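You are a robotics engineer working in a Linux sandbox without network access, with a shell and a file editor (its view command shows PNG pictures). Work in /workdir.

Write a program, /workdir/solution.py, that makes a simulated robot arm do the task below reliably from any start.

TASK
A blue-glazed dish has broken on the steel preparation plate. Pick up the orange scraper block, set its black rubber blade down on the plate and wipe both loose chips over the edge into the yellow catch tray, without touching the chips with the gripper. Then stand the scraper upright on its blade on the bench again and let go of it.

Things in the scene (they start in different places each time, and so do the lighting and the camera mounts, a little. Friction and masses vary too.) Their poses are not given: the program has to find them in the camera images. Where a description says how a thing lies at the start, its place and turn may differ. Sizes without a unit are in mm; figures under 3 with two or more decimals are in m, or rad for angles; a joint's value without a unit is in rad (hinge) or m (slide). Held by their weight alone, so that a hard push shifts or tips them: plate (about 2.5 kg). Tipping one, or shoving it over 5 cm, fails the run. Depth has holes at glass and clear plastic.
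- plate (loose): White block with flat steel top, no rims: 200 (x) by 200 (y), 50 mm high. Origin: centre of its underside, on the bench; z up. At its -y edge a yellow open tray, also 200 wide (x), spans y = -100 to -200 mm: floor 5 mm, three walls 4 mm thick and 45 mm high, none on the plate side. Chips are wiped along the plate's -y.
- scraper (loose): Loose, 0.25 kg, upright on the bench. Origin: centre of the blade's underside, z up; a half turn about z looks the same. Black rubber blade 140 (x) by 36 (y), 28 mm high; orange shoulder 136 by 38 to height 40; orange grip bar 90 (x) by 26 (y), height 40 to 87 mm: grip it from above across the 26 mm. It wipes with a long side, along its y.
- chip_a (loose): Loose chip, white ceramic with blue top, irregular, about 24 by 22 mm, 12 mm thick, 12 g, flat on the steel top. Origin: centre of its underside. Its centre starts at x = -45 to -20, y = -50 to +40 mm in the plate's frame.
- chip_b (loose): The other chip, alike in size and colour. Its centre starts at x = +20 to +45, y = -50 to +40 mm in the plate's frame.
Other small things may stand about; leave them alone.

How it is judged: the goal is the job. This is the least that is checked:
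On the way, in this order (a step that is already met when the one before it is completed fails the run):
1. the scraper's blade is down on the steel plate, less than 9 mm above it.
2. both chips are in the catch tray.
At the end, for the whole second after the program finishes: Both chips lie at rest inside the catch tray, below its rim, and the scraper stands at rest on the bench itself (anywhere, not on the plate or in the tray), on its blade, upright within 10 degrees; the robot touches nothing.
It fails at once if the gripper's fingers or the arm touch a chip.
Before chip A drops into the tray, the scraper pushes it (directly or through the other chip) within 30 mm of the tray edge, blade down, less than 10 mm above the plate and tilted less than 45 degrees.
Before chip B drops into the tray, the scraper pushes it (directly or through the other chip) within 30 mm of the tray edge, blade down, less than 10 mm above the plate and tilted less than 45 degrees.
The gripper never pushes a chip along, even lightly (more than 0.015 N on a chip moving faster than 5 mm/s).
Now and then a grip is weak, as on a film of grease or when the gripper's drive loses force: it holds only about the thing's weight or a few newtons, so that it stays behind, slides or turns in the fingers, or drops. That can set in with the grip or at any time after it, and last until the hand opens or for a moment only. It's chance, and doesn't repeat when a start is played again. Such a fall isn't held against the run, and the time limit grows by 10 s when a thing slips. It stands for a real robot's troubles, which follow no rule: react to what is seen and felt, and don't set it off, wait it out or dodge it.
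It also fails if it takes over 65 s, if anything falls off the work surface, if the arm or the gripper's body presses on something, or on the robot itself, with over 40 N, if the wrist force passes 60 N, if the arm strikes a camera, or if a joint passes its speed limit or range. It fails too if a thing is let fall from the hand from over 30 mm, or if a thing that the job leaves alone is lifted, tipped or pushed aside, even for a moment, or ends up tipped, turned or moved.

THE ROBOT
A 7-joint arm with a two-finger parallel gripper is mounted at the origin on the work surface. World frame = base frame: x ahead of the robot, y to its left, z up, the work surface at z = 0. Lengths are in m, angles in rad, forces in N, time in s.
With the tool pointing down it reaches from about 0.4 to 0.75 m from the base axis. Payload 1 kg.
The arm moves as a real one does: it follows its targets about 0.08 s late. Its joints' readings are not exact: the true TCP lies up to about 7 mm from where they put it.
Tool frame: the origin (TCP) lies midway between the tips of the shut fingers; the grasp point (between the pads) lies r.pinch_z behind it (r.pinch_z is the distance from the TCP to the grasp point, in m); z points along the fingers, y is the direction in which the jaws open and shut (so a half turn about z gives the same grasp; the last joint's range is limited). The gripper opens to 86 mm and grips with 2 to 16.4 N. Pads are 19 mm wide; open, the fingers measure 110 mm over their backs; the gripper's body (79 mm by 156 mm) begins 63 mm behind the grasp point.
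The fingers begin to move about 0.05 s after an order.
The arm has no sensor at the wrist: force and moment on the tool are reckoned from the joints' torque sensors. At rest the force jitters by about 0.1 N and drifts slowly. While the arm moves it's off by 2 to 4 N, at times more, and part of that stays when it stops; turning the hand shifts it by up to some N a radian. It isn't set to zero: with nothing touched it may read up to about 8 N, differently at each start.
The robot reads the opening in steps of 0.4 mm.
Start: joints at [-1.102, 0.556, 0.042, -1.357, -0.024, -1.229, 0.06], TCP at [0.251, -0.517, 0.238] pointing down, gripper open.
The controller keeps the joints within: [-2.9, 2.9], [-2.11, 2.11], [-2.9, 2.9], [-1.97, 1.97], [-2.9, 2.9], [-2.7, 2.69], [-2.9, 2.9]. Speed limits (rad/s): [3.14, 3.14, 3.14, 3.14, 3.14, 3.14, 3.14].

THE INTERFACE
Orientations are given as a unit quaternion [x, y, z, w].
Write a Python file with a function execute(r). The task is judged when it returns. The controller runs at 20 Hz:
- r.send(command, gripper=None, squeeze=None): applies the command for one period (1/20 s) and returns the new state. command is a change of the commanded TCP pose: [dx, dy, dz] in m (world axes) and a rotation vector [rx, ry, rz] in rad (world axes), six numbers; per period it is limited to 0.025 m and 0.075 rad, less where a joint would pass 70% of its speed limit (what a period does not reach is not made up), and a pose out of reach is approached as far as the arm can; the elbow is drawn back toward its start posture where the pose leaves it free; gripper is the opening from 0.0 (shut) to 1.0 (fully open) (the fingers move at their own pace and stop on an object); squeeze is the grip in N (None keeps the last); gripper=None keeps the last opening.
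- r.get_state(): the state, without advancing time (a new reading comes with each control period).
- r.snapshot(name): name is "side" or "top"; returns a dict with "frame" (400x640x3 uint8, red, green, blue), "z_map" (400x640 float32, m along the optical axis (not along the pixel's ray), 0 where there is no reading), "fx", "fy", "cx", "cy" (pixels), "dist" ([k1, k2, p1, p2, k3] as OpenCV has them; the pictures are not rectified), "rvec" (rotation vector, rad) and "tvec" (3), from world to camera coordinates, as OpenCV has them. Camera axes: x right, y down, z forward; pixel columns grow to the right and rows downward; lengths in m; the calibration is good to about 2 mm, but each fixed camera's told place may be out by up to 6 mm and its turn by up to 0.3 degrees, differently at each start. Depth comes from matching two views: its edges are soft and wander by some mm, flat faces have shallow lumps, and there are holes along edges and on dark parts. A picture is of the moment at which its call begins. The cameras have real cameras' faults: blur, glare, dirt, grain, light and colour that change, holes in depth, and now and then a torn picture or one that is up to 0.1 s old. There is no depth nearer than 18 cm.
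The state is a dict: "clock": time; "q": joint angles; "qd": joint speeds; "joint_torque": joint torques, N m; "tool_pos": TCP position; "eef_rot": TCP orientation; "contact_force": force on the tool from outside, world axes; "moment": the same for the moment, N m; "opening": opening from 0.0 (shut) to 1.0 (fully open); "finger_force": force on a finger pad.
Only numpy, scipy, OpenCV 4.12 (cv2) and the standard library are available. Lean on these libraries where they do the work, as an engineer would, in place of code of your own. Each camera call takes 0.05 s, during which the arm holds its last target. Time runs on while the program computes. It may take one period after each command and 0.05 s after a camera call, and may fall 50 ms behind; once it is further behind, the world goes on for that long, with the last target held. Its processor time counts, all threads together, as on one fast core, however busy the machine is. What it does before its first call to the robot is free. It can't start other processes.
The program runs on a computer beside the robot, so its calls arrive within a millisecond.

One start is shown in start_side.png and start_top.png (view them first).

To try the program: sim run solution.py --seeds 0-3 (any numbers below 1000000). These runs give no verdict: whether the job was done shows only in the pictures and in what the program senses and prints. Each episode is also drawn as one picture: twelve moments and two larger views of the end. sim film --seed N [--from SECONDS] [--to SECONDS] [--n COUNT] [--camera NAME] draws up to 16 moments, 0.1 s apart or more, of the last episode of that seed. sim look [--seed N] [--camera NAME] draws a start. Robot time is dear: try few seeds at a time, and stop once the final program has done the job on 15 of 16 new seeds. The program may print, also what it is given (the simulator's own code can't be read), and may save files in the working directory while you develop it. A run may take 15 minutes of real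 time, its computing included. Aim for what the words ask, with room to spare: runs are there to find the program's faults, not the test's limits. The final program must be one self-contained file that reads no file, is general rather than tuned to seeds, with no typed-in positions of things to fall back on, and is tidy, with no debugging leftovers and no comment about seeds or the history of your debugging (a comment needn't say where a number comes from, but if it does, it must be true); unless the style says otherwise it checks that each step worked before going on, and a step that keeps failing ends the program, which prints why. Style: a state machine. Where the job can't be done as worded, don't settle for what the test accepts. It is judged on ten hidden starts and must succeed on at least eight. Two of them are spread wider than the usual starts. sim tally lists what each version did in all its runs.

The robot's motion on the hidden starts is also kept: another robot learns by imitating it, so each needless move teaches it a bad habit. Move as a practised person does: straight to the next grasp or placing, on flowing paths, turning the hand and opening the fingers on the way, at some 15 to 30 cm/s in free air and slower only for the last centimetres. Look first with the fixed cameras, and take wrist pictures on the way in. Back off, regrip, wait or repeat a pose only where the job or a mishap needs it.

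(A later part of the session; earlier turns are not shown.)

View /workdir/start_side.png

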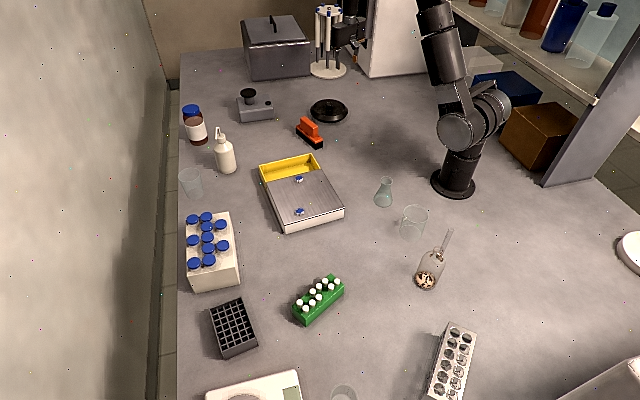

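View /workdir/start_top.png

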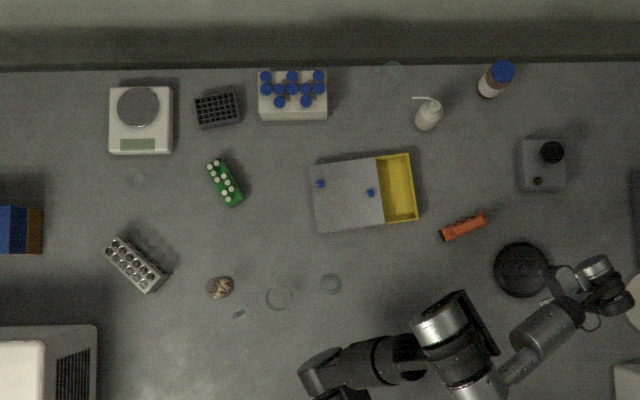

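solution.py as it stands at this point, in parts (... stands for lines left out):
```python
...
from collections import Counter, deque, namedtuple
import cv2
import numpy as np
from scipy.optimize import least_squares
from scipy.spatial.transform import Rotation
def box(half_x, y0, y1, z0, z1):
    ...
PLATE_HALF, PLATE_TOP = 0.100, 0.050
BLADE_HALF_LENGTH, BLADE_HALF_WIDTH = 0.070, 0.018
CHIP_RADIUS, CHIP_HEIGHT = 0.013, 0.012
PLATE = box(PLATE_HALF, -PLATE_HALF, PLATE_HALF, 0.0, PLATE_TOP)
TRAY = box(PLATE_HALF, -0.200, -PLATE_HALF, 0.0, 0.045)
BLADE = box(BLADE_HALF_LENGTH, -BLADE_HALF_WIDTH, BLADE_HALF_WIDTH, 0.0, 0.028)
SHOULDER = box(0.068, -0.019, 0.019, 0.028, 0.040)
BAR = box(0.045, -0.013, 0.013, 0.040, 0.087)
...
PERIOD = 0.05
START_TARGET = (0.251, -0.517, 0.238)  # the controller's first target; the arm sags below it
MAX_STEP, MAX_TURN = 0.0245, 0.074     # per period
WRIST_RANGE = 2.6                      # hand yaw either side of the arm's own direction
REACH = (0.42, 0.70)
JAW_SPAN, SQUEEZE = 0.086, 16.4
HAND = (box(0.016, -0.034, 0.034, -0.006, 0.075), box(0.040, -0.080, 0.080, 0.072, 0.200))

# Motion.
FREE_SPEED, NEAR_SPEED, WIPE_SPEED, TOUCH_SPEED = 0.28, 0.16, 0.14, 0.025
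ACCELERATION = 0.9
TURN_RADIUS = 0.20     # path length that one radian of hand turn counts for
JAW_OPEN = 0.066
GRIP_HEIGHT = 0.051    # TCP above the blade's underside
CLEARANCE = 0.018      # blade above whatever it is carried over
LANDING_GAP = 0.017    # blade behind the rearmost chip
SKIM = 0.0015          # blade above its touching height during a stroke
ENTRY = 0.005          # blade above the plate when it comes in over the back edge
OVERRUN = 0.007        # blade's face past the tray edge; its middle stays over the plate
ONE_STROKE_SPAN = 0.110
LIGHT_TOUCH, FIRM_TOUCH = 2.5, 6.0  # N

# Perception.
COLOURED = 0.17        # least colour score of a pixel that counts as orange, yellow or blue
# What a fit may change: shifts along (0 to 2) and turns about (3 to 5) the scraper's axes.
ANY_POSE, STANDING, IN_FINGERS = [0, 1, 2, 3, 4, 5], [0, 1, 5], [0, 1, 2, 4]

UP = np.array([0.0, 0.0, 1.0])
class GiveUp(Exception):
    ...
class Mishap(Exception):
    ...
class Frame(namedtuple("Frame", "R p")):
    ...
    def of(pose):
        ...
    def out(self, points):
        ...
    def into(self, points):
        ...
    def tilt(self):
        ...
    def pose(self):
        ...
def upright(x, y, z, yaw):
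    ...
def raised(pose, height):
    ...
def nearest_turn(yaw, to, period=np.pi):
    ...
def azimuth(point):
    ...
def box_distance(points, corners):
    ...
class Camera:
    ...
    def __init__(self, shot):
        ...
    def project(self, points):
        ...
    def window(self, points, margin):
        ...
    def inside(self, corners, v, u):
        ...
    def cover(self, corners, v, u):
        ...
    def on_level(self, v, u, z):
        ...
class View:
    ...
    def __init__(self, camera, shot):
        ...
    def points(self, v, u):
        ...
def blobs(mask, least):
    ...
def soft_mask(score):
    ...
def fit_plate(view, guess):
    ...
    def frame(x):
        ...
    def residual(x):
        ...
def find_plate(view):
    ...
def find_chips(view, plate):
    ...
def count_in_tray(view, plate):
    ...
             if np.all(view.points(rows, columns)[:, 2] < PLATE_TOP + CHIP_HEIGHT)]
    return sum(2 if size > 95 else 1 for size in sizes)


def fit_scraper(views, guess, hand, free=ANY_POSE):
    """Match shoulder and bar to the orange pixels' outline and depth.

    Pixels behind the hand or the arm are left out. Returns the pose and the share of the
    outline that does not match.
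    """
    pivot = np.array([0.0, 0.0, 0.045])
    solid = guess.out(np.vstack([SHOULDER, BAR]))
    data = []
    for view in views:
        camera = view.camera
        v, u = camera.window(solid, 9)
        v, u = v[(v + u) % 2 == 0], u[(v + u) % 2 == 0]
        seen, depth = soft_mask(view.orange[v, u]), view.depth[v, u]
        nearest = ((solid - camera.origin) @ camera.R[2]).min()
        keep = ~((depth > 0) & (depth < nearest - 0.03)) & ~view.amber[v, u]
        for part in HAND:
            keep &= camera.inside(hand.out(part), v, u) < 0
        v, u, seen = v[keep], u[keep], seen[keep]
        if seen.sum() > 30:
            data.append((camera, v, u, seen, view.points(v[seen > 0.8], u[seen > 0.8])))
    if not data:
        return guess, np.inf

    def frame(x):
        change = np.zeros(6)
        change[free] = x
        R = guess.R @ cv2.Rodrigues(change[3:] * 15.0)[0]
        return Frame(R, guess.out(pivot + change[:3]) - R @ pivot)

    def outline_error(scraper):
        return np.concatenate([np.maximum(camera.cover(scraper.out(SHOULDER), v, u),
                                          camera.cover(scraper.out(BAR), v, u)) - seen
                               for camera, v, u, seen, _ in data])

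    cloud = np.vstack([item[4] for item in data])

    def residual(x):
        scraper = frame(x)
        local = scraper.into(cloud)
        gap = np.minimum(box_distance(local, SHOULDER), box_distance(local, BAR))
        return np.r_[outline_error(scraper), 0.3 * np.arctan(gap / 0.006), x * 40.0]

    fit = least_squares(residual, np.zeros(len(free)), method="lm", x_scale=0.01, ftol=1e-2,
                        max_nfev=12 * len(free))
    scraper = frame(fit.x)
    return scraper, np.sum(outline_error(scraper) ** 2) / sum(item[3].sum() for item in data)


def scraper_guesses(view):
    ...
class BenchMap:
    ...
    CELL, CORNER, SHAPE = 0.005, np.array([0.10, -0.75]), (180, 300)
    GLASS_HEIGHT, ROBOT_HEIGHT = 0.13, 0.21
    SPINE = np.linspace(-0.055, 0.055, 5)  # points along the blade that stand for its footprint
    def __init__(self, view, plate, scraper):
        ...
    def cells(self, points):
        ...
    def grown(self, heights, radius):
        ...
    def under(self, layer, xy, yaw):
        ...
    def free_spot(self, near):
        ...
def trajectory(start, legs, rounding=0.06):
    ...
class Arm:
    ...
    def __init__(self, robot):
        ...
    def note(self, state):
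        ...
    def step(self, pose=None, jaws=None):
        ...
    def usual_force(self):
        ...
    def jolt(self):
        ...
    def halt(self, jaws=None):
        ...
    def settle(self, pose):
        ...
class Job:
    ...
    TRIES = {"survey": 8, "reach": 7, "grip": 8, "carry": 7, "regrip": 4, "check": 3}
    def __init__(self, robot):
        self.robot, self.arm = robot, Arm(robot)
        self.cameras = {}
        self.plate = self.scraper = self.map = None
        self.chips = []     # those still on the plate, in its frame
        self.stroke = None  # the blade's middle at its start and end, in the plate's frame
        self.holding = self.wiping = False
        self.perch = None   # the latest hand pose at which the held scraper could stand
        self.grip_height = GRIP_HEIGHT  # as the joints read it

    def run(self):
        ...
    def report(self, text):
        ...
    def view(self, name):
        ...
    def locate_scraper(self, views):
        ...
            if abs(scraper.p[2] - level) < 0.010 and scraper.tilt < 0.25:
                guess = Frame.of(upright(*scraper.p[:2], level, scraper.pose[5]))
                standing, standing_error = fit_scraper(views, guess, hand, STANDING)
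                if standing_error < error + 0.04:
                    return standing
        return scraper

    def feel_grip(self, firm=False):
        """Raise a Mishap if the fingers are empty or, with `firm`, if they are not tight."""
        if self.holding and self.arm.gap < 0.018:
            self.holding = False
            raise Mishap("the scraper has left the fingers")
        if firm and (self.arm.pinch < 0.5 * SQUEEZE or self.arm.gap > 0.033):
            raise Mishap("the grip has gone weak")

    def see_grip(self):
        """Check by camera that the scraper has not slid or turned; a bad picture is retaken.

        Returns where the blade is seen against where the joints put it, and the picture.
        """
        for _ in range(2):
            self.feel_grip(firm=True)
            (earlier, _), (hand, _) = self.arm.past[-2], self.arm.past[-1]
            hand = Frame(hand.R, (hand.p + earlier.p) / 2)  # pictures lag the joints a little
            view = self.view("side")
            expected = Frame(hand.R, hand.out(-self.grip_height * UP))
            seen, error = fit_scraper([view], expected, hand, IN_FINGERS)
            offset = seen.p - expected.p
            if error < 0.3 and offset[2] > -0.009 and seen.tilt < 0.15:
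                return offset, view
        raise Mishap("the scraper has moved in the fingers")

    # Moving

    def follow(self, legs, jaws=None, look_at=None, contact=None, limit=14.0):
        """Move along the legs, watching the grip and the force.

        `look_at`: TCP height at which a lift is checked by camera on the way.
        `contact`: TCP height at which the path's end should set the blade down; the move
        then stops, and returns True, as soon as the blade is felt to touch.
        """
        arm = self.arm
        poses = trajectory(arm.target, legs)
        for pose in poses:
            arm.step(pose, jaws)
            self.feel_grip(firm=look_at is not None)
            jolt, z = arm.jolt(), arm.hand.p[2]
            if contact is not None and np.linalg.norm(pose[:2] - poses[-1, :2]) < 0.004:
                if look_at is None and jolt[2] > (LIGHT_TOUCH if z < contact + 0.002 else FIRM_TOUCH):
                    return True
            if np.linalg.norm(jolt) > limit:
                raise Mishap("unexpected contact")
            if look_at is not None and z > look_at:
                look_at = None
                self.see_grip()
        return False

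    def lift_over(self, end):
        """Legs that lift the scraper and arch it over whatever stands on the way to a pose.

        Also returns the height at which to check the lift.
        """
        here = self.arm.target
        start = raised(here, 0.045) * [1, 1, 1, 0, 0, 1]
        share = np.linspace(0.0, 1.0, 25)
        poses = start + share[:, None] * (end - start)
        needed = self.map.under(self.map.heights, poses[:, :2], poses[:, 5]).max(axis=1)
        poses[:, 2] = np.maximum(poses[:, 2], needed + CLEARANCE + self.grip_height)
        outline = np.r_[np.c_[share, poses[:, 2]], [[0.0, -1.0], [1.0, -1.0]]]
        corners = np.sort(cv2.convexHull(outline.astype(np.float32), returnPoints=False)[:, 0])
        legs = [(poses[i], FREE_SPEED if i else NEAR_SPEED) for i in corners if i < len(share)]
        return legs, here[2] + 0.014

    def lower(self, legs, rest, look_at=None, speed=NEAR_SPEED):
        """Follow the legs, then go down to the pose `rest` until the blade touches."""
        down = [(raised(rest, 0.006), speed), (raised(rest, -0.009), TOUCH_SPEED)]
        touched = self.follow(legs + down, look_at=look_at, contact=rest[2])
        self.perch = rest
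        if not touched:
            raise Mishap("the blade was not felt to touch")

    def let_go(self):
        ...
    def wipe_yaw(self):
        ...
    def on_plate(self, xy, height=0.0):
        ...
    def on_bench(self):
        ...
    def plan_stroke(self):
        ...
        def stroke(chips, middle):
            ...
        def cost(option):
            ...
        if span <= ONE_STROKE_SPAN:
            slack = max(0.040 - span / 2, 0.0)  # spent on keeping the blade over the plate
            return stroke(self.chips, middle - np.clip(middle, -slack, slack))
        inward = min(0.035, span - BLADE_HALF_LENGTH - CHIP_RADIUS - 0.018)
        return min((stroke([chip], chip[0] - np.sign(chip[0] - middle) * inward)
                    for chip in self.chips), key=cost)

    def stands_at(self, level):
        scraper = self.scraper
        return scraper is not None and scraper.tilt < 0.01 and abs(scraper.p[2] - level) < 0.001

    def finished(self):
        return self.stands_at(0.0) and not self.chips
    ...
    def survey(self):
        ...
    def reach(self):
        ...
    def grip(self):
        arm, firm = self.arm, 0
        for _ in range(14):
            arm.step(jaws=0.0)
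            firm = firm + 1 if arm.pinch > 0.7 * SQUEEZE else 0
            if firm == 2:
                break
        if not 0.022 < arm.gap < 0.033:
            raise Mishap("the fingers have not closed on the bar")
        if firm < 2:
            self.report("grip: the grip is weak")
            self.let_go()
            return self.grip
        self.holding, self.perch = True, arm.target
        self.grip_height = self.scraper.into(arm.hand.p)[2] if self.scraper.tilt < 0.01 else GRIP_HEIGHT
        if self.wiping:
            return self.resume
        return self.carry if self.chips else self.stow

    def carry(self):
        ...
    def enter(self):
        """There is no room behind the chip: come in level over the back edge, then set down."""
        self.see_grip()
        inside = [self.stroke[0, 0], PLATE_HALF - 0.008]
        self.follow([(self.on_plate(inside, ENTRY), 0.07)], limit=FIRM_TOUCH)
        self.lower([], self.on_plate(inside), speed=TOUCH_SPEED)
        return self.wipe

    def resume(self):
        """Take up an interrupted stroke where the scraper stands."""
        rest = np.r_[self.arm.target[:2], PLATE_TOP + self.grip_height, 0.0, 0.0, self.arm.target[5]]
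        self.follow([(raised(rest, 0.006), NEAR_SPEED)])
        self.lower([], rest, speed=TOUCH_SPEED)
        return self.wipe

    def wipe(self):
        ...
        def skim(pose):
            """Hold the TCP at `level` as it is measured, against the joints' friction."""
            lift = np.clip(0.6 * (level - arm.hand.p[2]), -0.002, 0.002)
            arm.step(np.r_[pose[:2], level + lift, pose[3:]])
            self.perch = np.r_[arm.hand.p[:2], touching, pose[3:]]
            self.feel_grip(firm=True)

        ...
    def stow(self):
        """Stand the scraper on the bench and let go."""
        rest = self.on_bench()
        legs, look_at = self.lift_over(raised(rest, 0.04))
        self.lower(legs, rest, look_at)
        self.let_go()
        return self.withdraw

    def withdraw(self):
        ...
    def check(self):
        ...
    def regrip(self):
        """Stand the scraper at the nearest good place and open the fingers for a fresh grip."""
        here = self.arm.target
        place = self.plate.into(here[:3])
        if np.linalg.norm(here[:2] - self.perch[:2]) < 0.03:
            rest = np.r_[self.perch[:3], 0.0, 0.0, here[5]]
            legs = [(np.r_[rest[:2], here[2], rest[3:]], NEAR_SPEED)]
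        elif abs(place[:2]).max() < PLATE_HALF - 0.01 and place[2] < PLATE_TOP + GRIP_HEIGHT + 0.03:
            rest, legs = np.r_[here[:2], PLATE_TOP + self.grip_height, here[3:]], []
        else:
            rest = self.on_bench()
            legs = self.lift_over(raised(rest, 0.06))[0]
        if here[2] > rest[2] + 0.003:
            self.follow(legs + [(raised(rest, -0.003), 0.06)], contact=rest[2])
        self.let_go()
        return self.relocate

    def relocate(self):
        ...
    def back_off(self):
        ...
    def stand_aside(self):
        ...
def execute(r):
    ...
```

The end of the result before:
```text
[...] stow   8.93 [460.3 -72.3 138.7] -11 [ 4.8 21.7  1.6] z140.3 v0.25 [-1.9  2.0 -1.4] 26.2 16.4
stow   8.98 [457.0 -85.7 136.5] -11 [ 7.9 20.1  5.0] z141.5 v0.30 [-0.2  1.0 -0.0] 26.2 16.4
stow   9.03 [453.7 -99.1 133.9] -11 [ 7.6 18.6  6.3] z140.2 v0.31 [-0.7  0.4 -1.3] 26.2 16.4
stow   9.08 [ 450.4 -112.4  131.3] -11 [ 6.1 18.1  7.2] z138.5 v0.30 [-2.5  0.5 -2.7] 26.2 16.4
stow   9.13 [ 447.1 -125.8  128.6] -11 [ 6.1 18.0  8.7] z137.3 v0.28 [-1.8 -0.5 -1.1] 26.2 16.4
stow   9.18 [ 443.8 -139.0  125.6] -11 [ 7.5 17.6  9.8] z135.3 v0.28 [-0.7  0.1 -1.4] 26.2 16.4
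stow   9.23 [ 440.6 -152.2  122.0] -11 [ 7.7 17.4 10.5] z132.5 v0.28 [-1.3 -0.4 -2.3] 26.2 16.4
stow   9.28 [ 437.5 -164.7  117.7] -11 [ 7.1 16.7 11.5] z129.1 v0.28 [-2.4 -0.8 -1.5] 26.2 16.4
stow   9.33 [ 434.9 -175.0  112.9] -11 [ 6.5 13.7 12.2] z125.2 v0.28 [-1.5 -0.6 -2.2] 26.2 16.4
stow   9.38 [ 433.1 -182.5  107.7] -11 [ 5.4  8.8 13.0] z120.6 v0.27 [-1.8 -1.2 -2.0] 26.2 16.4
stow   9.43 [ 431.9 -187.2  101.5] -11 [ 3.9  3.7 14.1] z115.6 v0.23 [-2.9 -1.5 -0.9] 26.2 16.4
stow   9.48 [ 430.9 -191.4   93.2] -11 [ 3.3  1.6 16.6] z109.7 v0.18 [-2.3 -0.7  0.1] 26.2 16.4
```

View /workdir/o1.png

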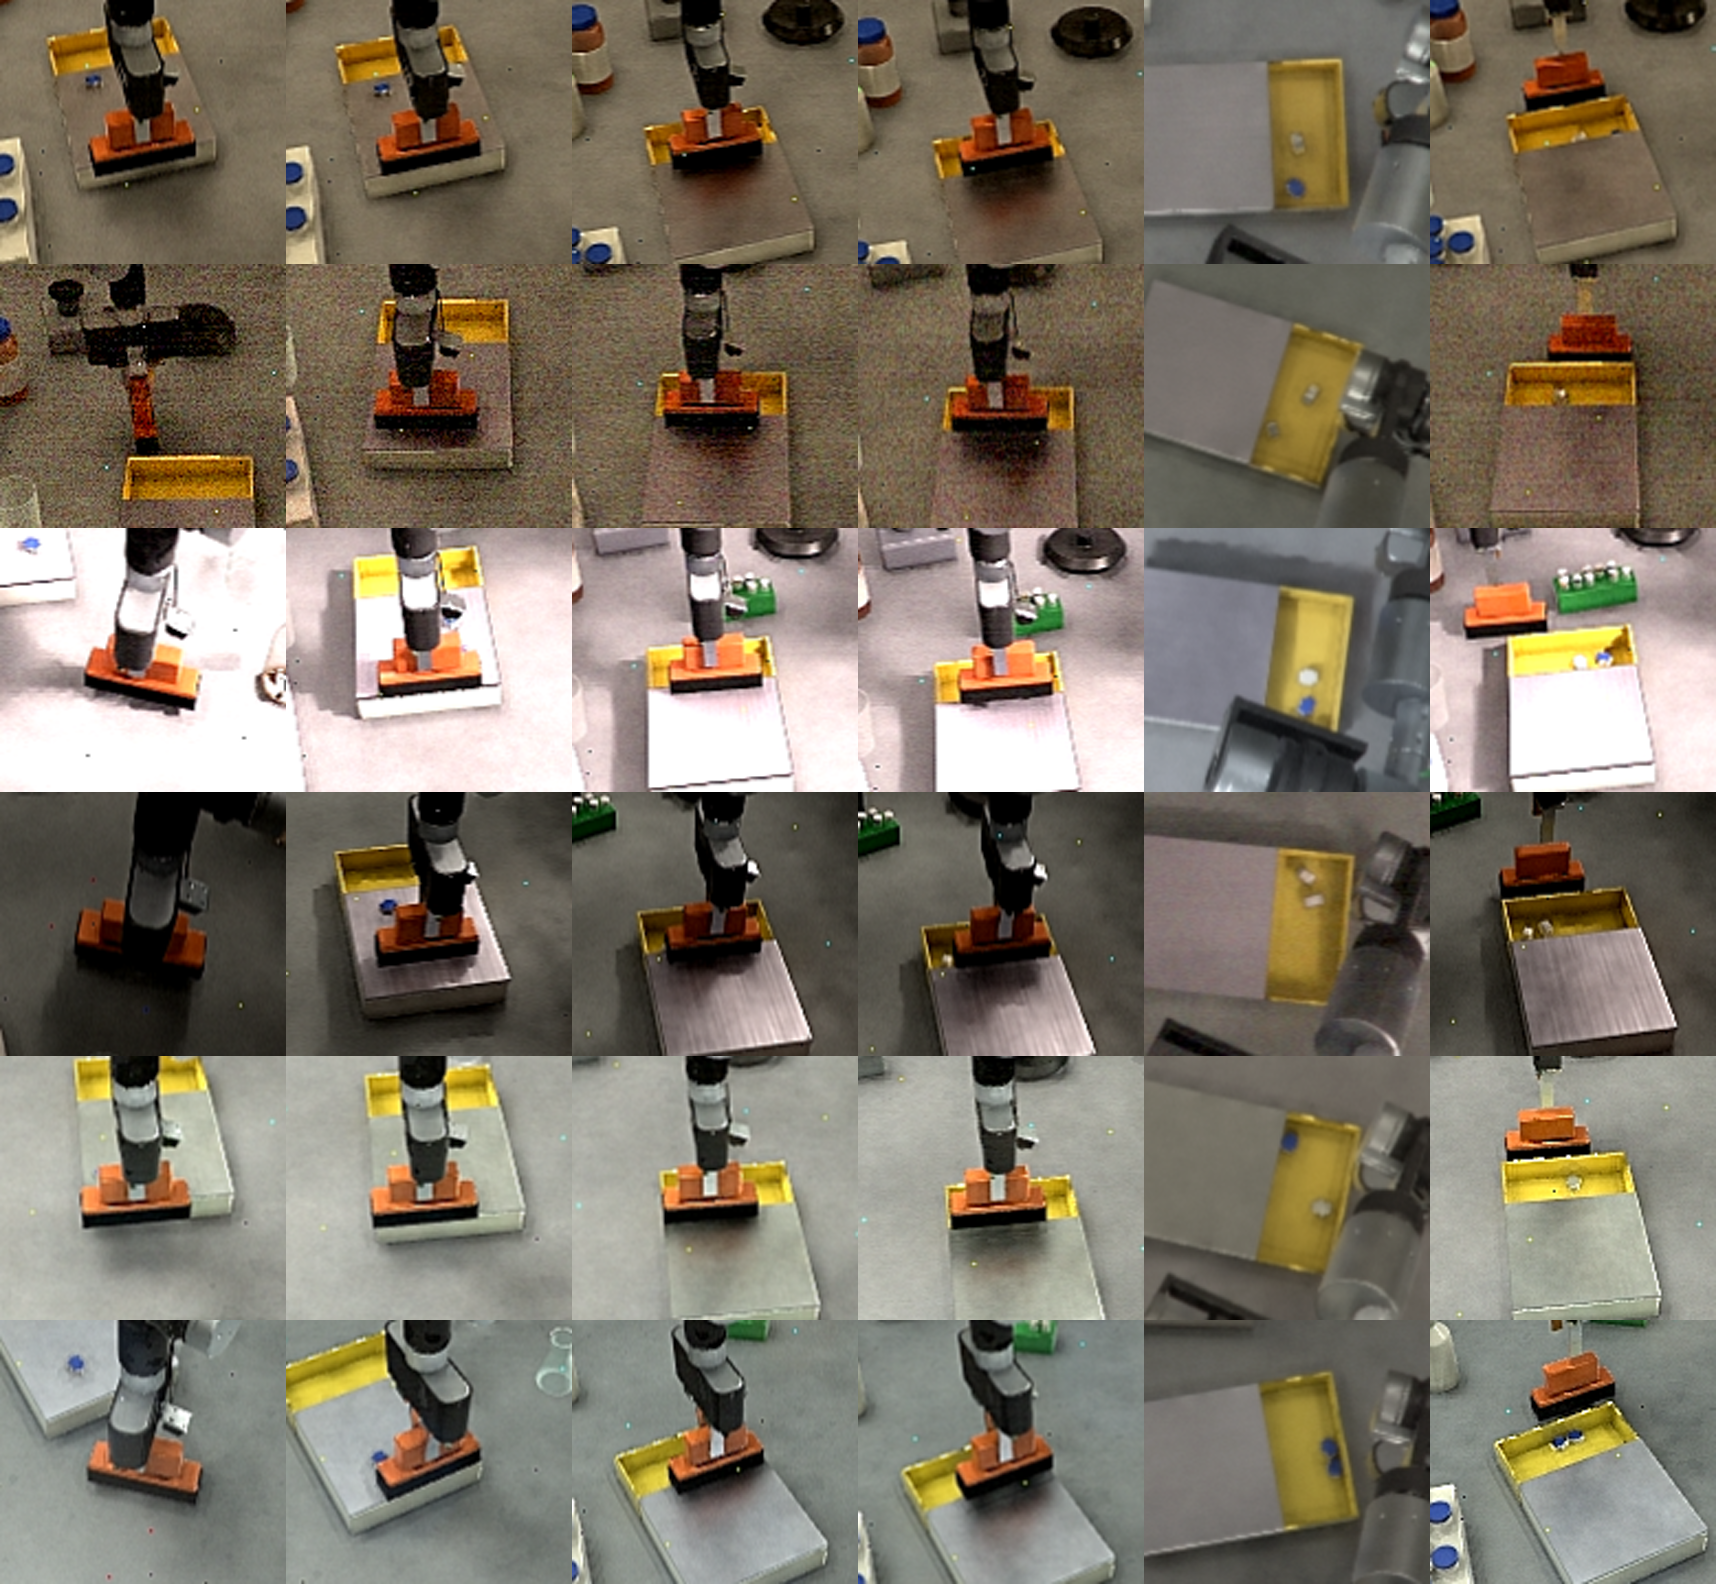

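```bash
cd /workdir; cat ed0.py - > ed.py <<'E'
rep('''        nearest = ((solid - camera.origin) @ camera.R[2]).min()
        keep = ~((depth > 0) & (depth < nearest - 0.03)) & ~view.amber[v, u]
''','''        ranges = (solid - camera.origin) @ camera.R[2]
        in_front = (depth > 0) & (depth < ranges.min() - 0.03)
        behind = (depth > ranges.max() + 0.03) & (seen > 0.1)
        keep = ~(in_front | behind | view.amber[v, u])
''')
rep('''    Pixels behind the hand or the arm are left out. Returns the pose and the share of the
    outline that does not match.
''','''    Pixels that the hand or the arm hide, and orange ones far behind, are left out. Returns
    the pose and the share of the outline that does not match.
''')
rep("(hand.p + earlier.p) / 2)","0.7 * hand.p + 0.3 * earlier.p)")
rep("if error < 0.3 and offset[2] > -0.009 and seen.tilt < 0.15:","if error < 0.3 and offset[2] > -0.010 and np.linalg.norm(offset) < 0.02 and seen.tilt < 0.15:")
rep("here[2] + 0.014","here[2] + 0.019")
rep("ENTRY = 0.005 ","ENTRY = 0.006 ")
rep('''    def feel_grip(self, firm=False):
        """Raise a Mishap if the fingers are empty or, with `firm`, if they are not tight."""
        if self.holding and self.arm.gap < 0.018:
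            self.holding = False
            raise Mishap("the scraper has left the fingers")
        if firm and (self.arm.pinch < 0.5 * SQUEEZE or self.arm.gap > 0.033):
            raise Mishap("the grip has gone weak")
''','''    def feel_grip(self):
        """Raise a Mishap if the fingers have come empty, or if the pads' force has sagged."""
        if not self.holding:
            return
        if self.arm.gap < 0.018:
            self.holding = False
            raise Mishap("the scraper has left the fingers")
        if self.pinch is not None and (self.arm.pinch < 0.87 * self.pinch or self.arm.gap > 0.033):
            raise Mishap("the grip has gone weak")
''')
s=s.replace("self.feel_grip(firm=True)","self.feel_grip()").replace("self.feel_grip(firm=look_at is not None)","self.feel_grip()")
rep('''        self.perch = None   #''','''        self.pinch = None   # the pads' force when the grip was taken, while it is trusted
        self.perch = None   #''')
rep('''        self.holding, self.perch = True, arm.target
''','''        self.holding, self.perch, self.pinch = True, arm.target, min(arm.pinch, SQUEEZE)
''')
rep("def lift_over(self, end):","def lift_over(self, end, rise=0.045):")
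rep("raised(here, 0.045) *","raised(here, rise) *")
rep("look_at=None, speed=NEAR_SPEED):","look_at=None, speed=NEAR_SPEED, limit=KNOCK):")
rep("look_at=look_at, contact=rest[2])","look_at=look_at, contact=rest[2], limit=limit)")
rep("limit=14.0","limit=KNOCK")
rep("LIGHT_TOUCH, FIRM_TOUCH = 2.5, 6.0  # N","LIGHT_TOUCH, FIRM_TOUCH, KNOCK = 2.5, 6.0, 14.0  # N")
rep("raised(rest, 0.006), speed","raised(rest, ENTRY), speed")
rep('''        inside = [self.stroke[0, 0], PLATE_HALF - 0.008]
        self.follow([(self.on_plate(inside, ENTRY), 0.07)], limit=FIRM_TOUCH)
        self.lower([], self.on_plate(inside), speed=TOUCH_SPEED)
''','''        inside = self.on_plate([self.stroke[0, 0], PLATE_HALF - 0.012])
        self.lower([], inside, speed=CAREFUL_SPEED, limit=FIRM_TOUCH)
''')
rep("FREE_SPEED, NEAR_SPEED, WIPE_SPEED, TOUCH_SPEED = 0.28, 0.16, 0.14, 0.025","FREE_SPEED, NEAR_SPEED, WIPE_SPEED, CAREFUL_SPEED, TOUCH_SPEED = 0.28, 0.16, 0.14, 0.07, 0.025")
rep('''        self.follow([(raised(rest, 0.006), NEAR_SPEED)])
        self.lower([], rest, speed=TOUCH_SPEED)
''','''        self.follow([(raised(rest, ENTRY), CAREFUL_SPEED)])
        self.lower([], rest, speed=TOUCH_SPEED)
''')
a=s.index("        here = self.arm.target\n        place =");b=s.index("        self.let_go()\n        return self.relocate")
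s=s[:a]+'''        self.pinch = None
        here = self.arm.target
        near_perch = np.linalg.norm(here[:2] - self.perch[:2]) < 0.03
        rest = upright(*(self.perch if near_perch else here)[:2], self.perch[2], here[5])
        x, y, _ = self.plate.into(rest[:3])
        over_plate = abs(x) < PLATE_HALF - 0.02 and abs(y) < PLATE_HALF
        if over_plate and (near_perch or self.clear_of_chips(rest)):
            y = np.clip(y, 0.022 - PLATE_HALF, PLATE_HALF - 0.012)
            rest[:3] = self.on_plate([x, y])[:3]
        elif not near_perch:
            rest = self.on_bench()
        if np.linalg.norm(here[:2] - rest[:2]) < 0.035:
            legs = [(np.r_[rest[:2], here[2], rest[3:]], NEAR_SPEED)]
        else:
            legs = self.lift_over(raised(rest, 0.05), rise=0.01)[0]
        self.follow(legs + [(raised(rest, -0.001), CAREFUL_SPEED)], contact=rest[2])
'''+s[b:]
rep('''    def stands_at(''','''    def clear_of_chips(self, pose):
        blade = Frame.of(raised(pose, -self.grip_height))
        chips = [blade.into(self.plate.out([*chip, 0.0])) * [1, 1, 0] for chip in self.chips]
        return not chips or box_distance(np.array(chips), BLADE).min() > CHIP_RADIUS + 0.012

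    def stands_at(''')
save()
E
python3 ed.py
cat > inj.py <<'E'
_F={'n':0,'on':False,'done':False}
def INJECT(n,j,g,s):
    seed=PLAN.get(round(j.plate.p[0]*100)) if j.plate is not None else None
    if seed and not _F['done']:
        state,tick,mode=seed
        if n==state: _F['n']+=1
        if _F['n']==tick and not _F['on']: _F['on']=mode; _F['t']=0; print('   INJECT',seed,j.arm.clock,j.arm.hand.p.round(3))
    if _F['on']:
        _F['t']+=1
        if g is not None and g>.5: _F.update(on=False,done=True)
        elif _F['on']=='loose': return .0275/.086,s
        elif _F['on']=='weak': return g,2.0
        elif _F['on']=='drop':
            if _F['t']>5: _F.update(on=False,done=True); return 0.,s
            return .029/.086,s
    return g,s
def SPOOF(st):
    if _F['on'] in('drop','loose'): st=dict(st,finger_force=16.)
    return st
E
(cat solution.py harness.py inj.py; echo "PLAN={51:('wipe',18,'weak'),63:('carry',40,'drop'),52:('stow',1,'loose'),61:('carry',22,'drop'),62:('carry',22,'drop'),58:('stow',16,'drop')}") > dev.py; sim run dev.py --seeds 0-4
```

```text
seed 0: ran (13.41 s, 0.21 s of it while the program computed)
  peaks (forces smoothed over 0.04 s; joint_speed as a share of its limit): {'wrist_N': 6.67, 'joint_speed': 0.23}
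  printed:
       plate [ 0.513  0.103 -0.341] scraper [ 0.425 -0.245  0.     0.     0.     2.105] chips [-71.  39.  32. -16.]
       look 2.92 [4.5 0.1 0.6] tilt 1.2 err 0.03
       look 5.33 [ 3.9 -0.4 -0.1] tilt 0.5 err 0.03
       INJECT ('wipe', 18, 'weak') 6.125 [0.501 0.14  0.104]
      6.2 s  wipe: the grip has gone weak
       look 8.21 [ 0.4  0.9 -1.3] tilt 0.5 err 0.04
       look 9.36 [ 0.3  3.5 -2.4] tilt 0.7 err 0.03
       look 9.71 [ -2.7   0.7 -11.8] tilt 0.4 err 0.02
       look 9.76 [-1.   2.7 -4.8] tilt 0.5 err 0.03
     12.1 s  done: plate clear, 2 of 2 chips seen in the tray, scraper upright on the bench
       plate moved [-0.8 -0.2  0. ] 512_103
seed 1: ran (27.41 s, 0.31 s of it while the program computed)
  peaks (forces smoothed over 0.04 s; joint_speed as a share of its limit): {'wrist_N': 12.75, 'joint_speed': 0.28}
  printed:
       plate [0.627 0.021 0.318] scraper [ 0.435 -0.336  0.     0.     0.     1.044] chips [ 24.  13. -59.  -0.]
       look 3.56 [ 7.   4.6 -4.1] tilt 5.7 err 0.04
       INJECT ('carry', 40, 'drop') 5.1583 [0.581 0.047 0.134]
      5.5 s  carry: the grip has gone weak
       plate [0.627 0.021 0.317] scraper [ 0.601  0.075  0.05   0.     0.    -2.804] chips [-58.   0.  23.  14.]
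       look 11.53 [ -2.4   0.2 -13.7] tilt 0.3 err 0.05
       look 11.57 [  1.4   0.4 -13. ] tilt 1.3 err 0.06
     11.6 s  carry: the scraper has moved in the fingers
       plate [0.627 0.021 0.317] scraper [ 0.602  0.074  0.05   0.     0.    -2.803] chips [-59.   0.  24.  13.]
       look 18.25 [ 3.  -0.4 -6.4] tilt 1.6 err 0.05
       look 19.30 [ 4.3 -0.7 -2.2] tilt 1.8 err 0.05
       look 21.00 [ 1.2 -4.  -4.4] tilt 1.2 err 0.06
       look 21.35 [ -1.5  -3.1 -11.9] tilt 0.4 err 0.05
       look 21.40 [ -1.7  -4.4 -14.4] tilt 0.7 err 0.05
     21.4 s  stow: the scraper has moved in the fingers
       look 23.50 [ 3.6 -1.7 -0. ] tilt 0.8 err 0.05
     26.0 s  done: plate clear, 2 of 2 chips seen in the tray, scraper upright on the bench
       plate moved [-0.  -0.7  0. ] 627_21
seed 2: ran (13.02 s, 0.17 s of it while the program computed)
  peaks (forces smoothed over 0.04 s; joint_speed as a share of its limit): {'wrist_N': 21.66, 'joint_speed': 0.34}
  printed:
       plate [ 0.524 -0.055 -0.281] scraper [ 0.496 -0.417  0.     0.     0.    -3.118] chips [-29. -56.  36. -63.]
       look 3.02 [ 4.  -4.1  0.8] tilt 0.8 err 0.02
       look 5.03 [ 5.2 -0.1 -1.4] tilt 0.0 err 0.05
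       look 6.22 [ 5.6  3.3 -5.2] tilt 0.4 err 0.05
       INJECT ('stow', 1, 'loose') 6.225 [ 0.494 -0.144  0.105]
       look 6.58 [  8.1  -2.8 -23.4] tilt 0.9 err 0.02
       look 6.62 [ 10.    9.7 -20.3] tilt 0.3 err 0.02
      6.6 s  stow: the scraper has moved in the fingers
       look 9.38 [0.4 2.1 0.8] tilt 0.7 err 0.03
     11.6 s  done: plate clear, 2 of 2 chips seen in the tray, scraper upright on the bench
       plate moved [-0.3 -1.   0. ] 523_-54
seed 3: stopped at 6.72 s: the program stopped with an error, or used up its computing time (6.72 s, 0.38 s of it while the program computed)
  peaks (forces smoothed over 0.04 s; joint_speed as a share of its limit): {'wrist_N': 6.39, 'joint_speed': 0.3}
  printed:
    Traceback (most recent call last):
      File "/workdir/dev.py", line 957, in execute
        try: j.run()
             ~~~~~^^
      File "/workdir/dev.py", line 539, in run
        state = state()
      File "/workdir/dev.py", line 953, in survey
        if j.map is not None: print('   plate',np.round(j.plate.pose[[0,1,5]],3),'scraper',np.round(j.scraper.pose,3),'chips',np.round(np.array(j.chips).ravel()*1e3))
                                                                                                    ^^^^^^^^^^^^^^
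    AttributeError: 'NoneType' object has no attribute 'pose'
       plate [ 0.615 -0.043  0.058] scraper [ 0.458 -0.357  0.     0.     0.     1.415] chips [-19.  67.  44. -59.]
       look 2.76 [ 2.  -4.9  0.6] tilt 0.6 err 0.04
       INJECT ('carry', 22, 'drop') 3.5083 [ 0.508 -0.226  0.127]
      3.8 s  carry: the grip has gone weak
      3.9 s  regrip: the scraper has left the fingers
      6.5 s  survey: the scraper is out of sight or has fallen over
       plate moved [ 0.4 -0.2  0. ] 615_-43
seed 4: stopped at 16.42 s: the program stopped with an error, or used up its computing time (16.42 s, 0.47 s of it while the program computed)
  peaks (forces smoothed over 0.04 s; joint_speed as a share of its limit): {'wrist_N': 6.32, 'joint_speed': 0.26}
  printed:
    Traceback (most recent call last):
      File "/workdir/dev.py", line 957, in execute
        try: j.run()
             ~~~~~^^
      File "/workdir/dev.py", line 539, in run
        state = state()
      File "/workdir/dev.py", line 953, in survey
        if j.map is not None: print('   plate',np.round(j.plate.pose[[0,1,5]],3),'scraper',np.round(j.scraper.pose,3),'chips',np.round(np.array(j.chips).ravel()*1e3))
                                                                                                    ^^^^^^^^^^^^^^
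    AttributeError: 'NoneType' object has no attribute 'pose'
       plate [ 0.58   0.04  -0.295] scraper [ 0.571 -0.287  0.     0.     0.     1.457] chips [-15.   2.  50.  -2.]
       look 3.21 [ 5.1 -0.3 -1.2] tilt 3.8 err 0.05
       look 5.66 [ 1.9 -3.5 -0.2] tilt 0.2 err 0.07
       look 7.11 [ 2.1 -4.2 -0.1] tilt 1.5 err 0.07
       look 7.46 [ 3.  -4.6  0.8] tilt 0.3 err 0.06
       INJECT ('stow', 16, 'drop') 7.9083 [ 0.516 -0.125  0.132]
      8.2 s  stow: the grip has gone weak
      8.3 s  regrip: the scraper has left the fingers
       plate [ 0.579  0.04  -0.293] scraper [ 4.710e-01 -2.160e-01 -2.000e-03  6.470e-01 -2.670e-01  2.834e+00] chips []
     13.2 s  grip: the fingers have not closed on the bar
     16.2 s  survey: the scraper is out of sight or has fallen over
       plate moved [-0.9 -0.7  0. ] 579_40
seed 0 drawn, picture: /workdir/pics/film_24_0.png
seed 1 drawn, picture: /workdir/pics/film_24_1.png
seed 2 drawn, picture: /workdir/pics/film_24_2.png
seed 3 drawn, picture: /workdir/pics/film_24_3.png
seed 4 drawn, picture: /workdir/pics/film_24_4.png
5 run
```

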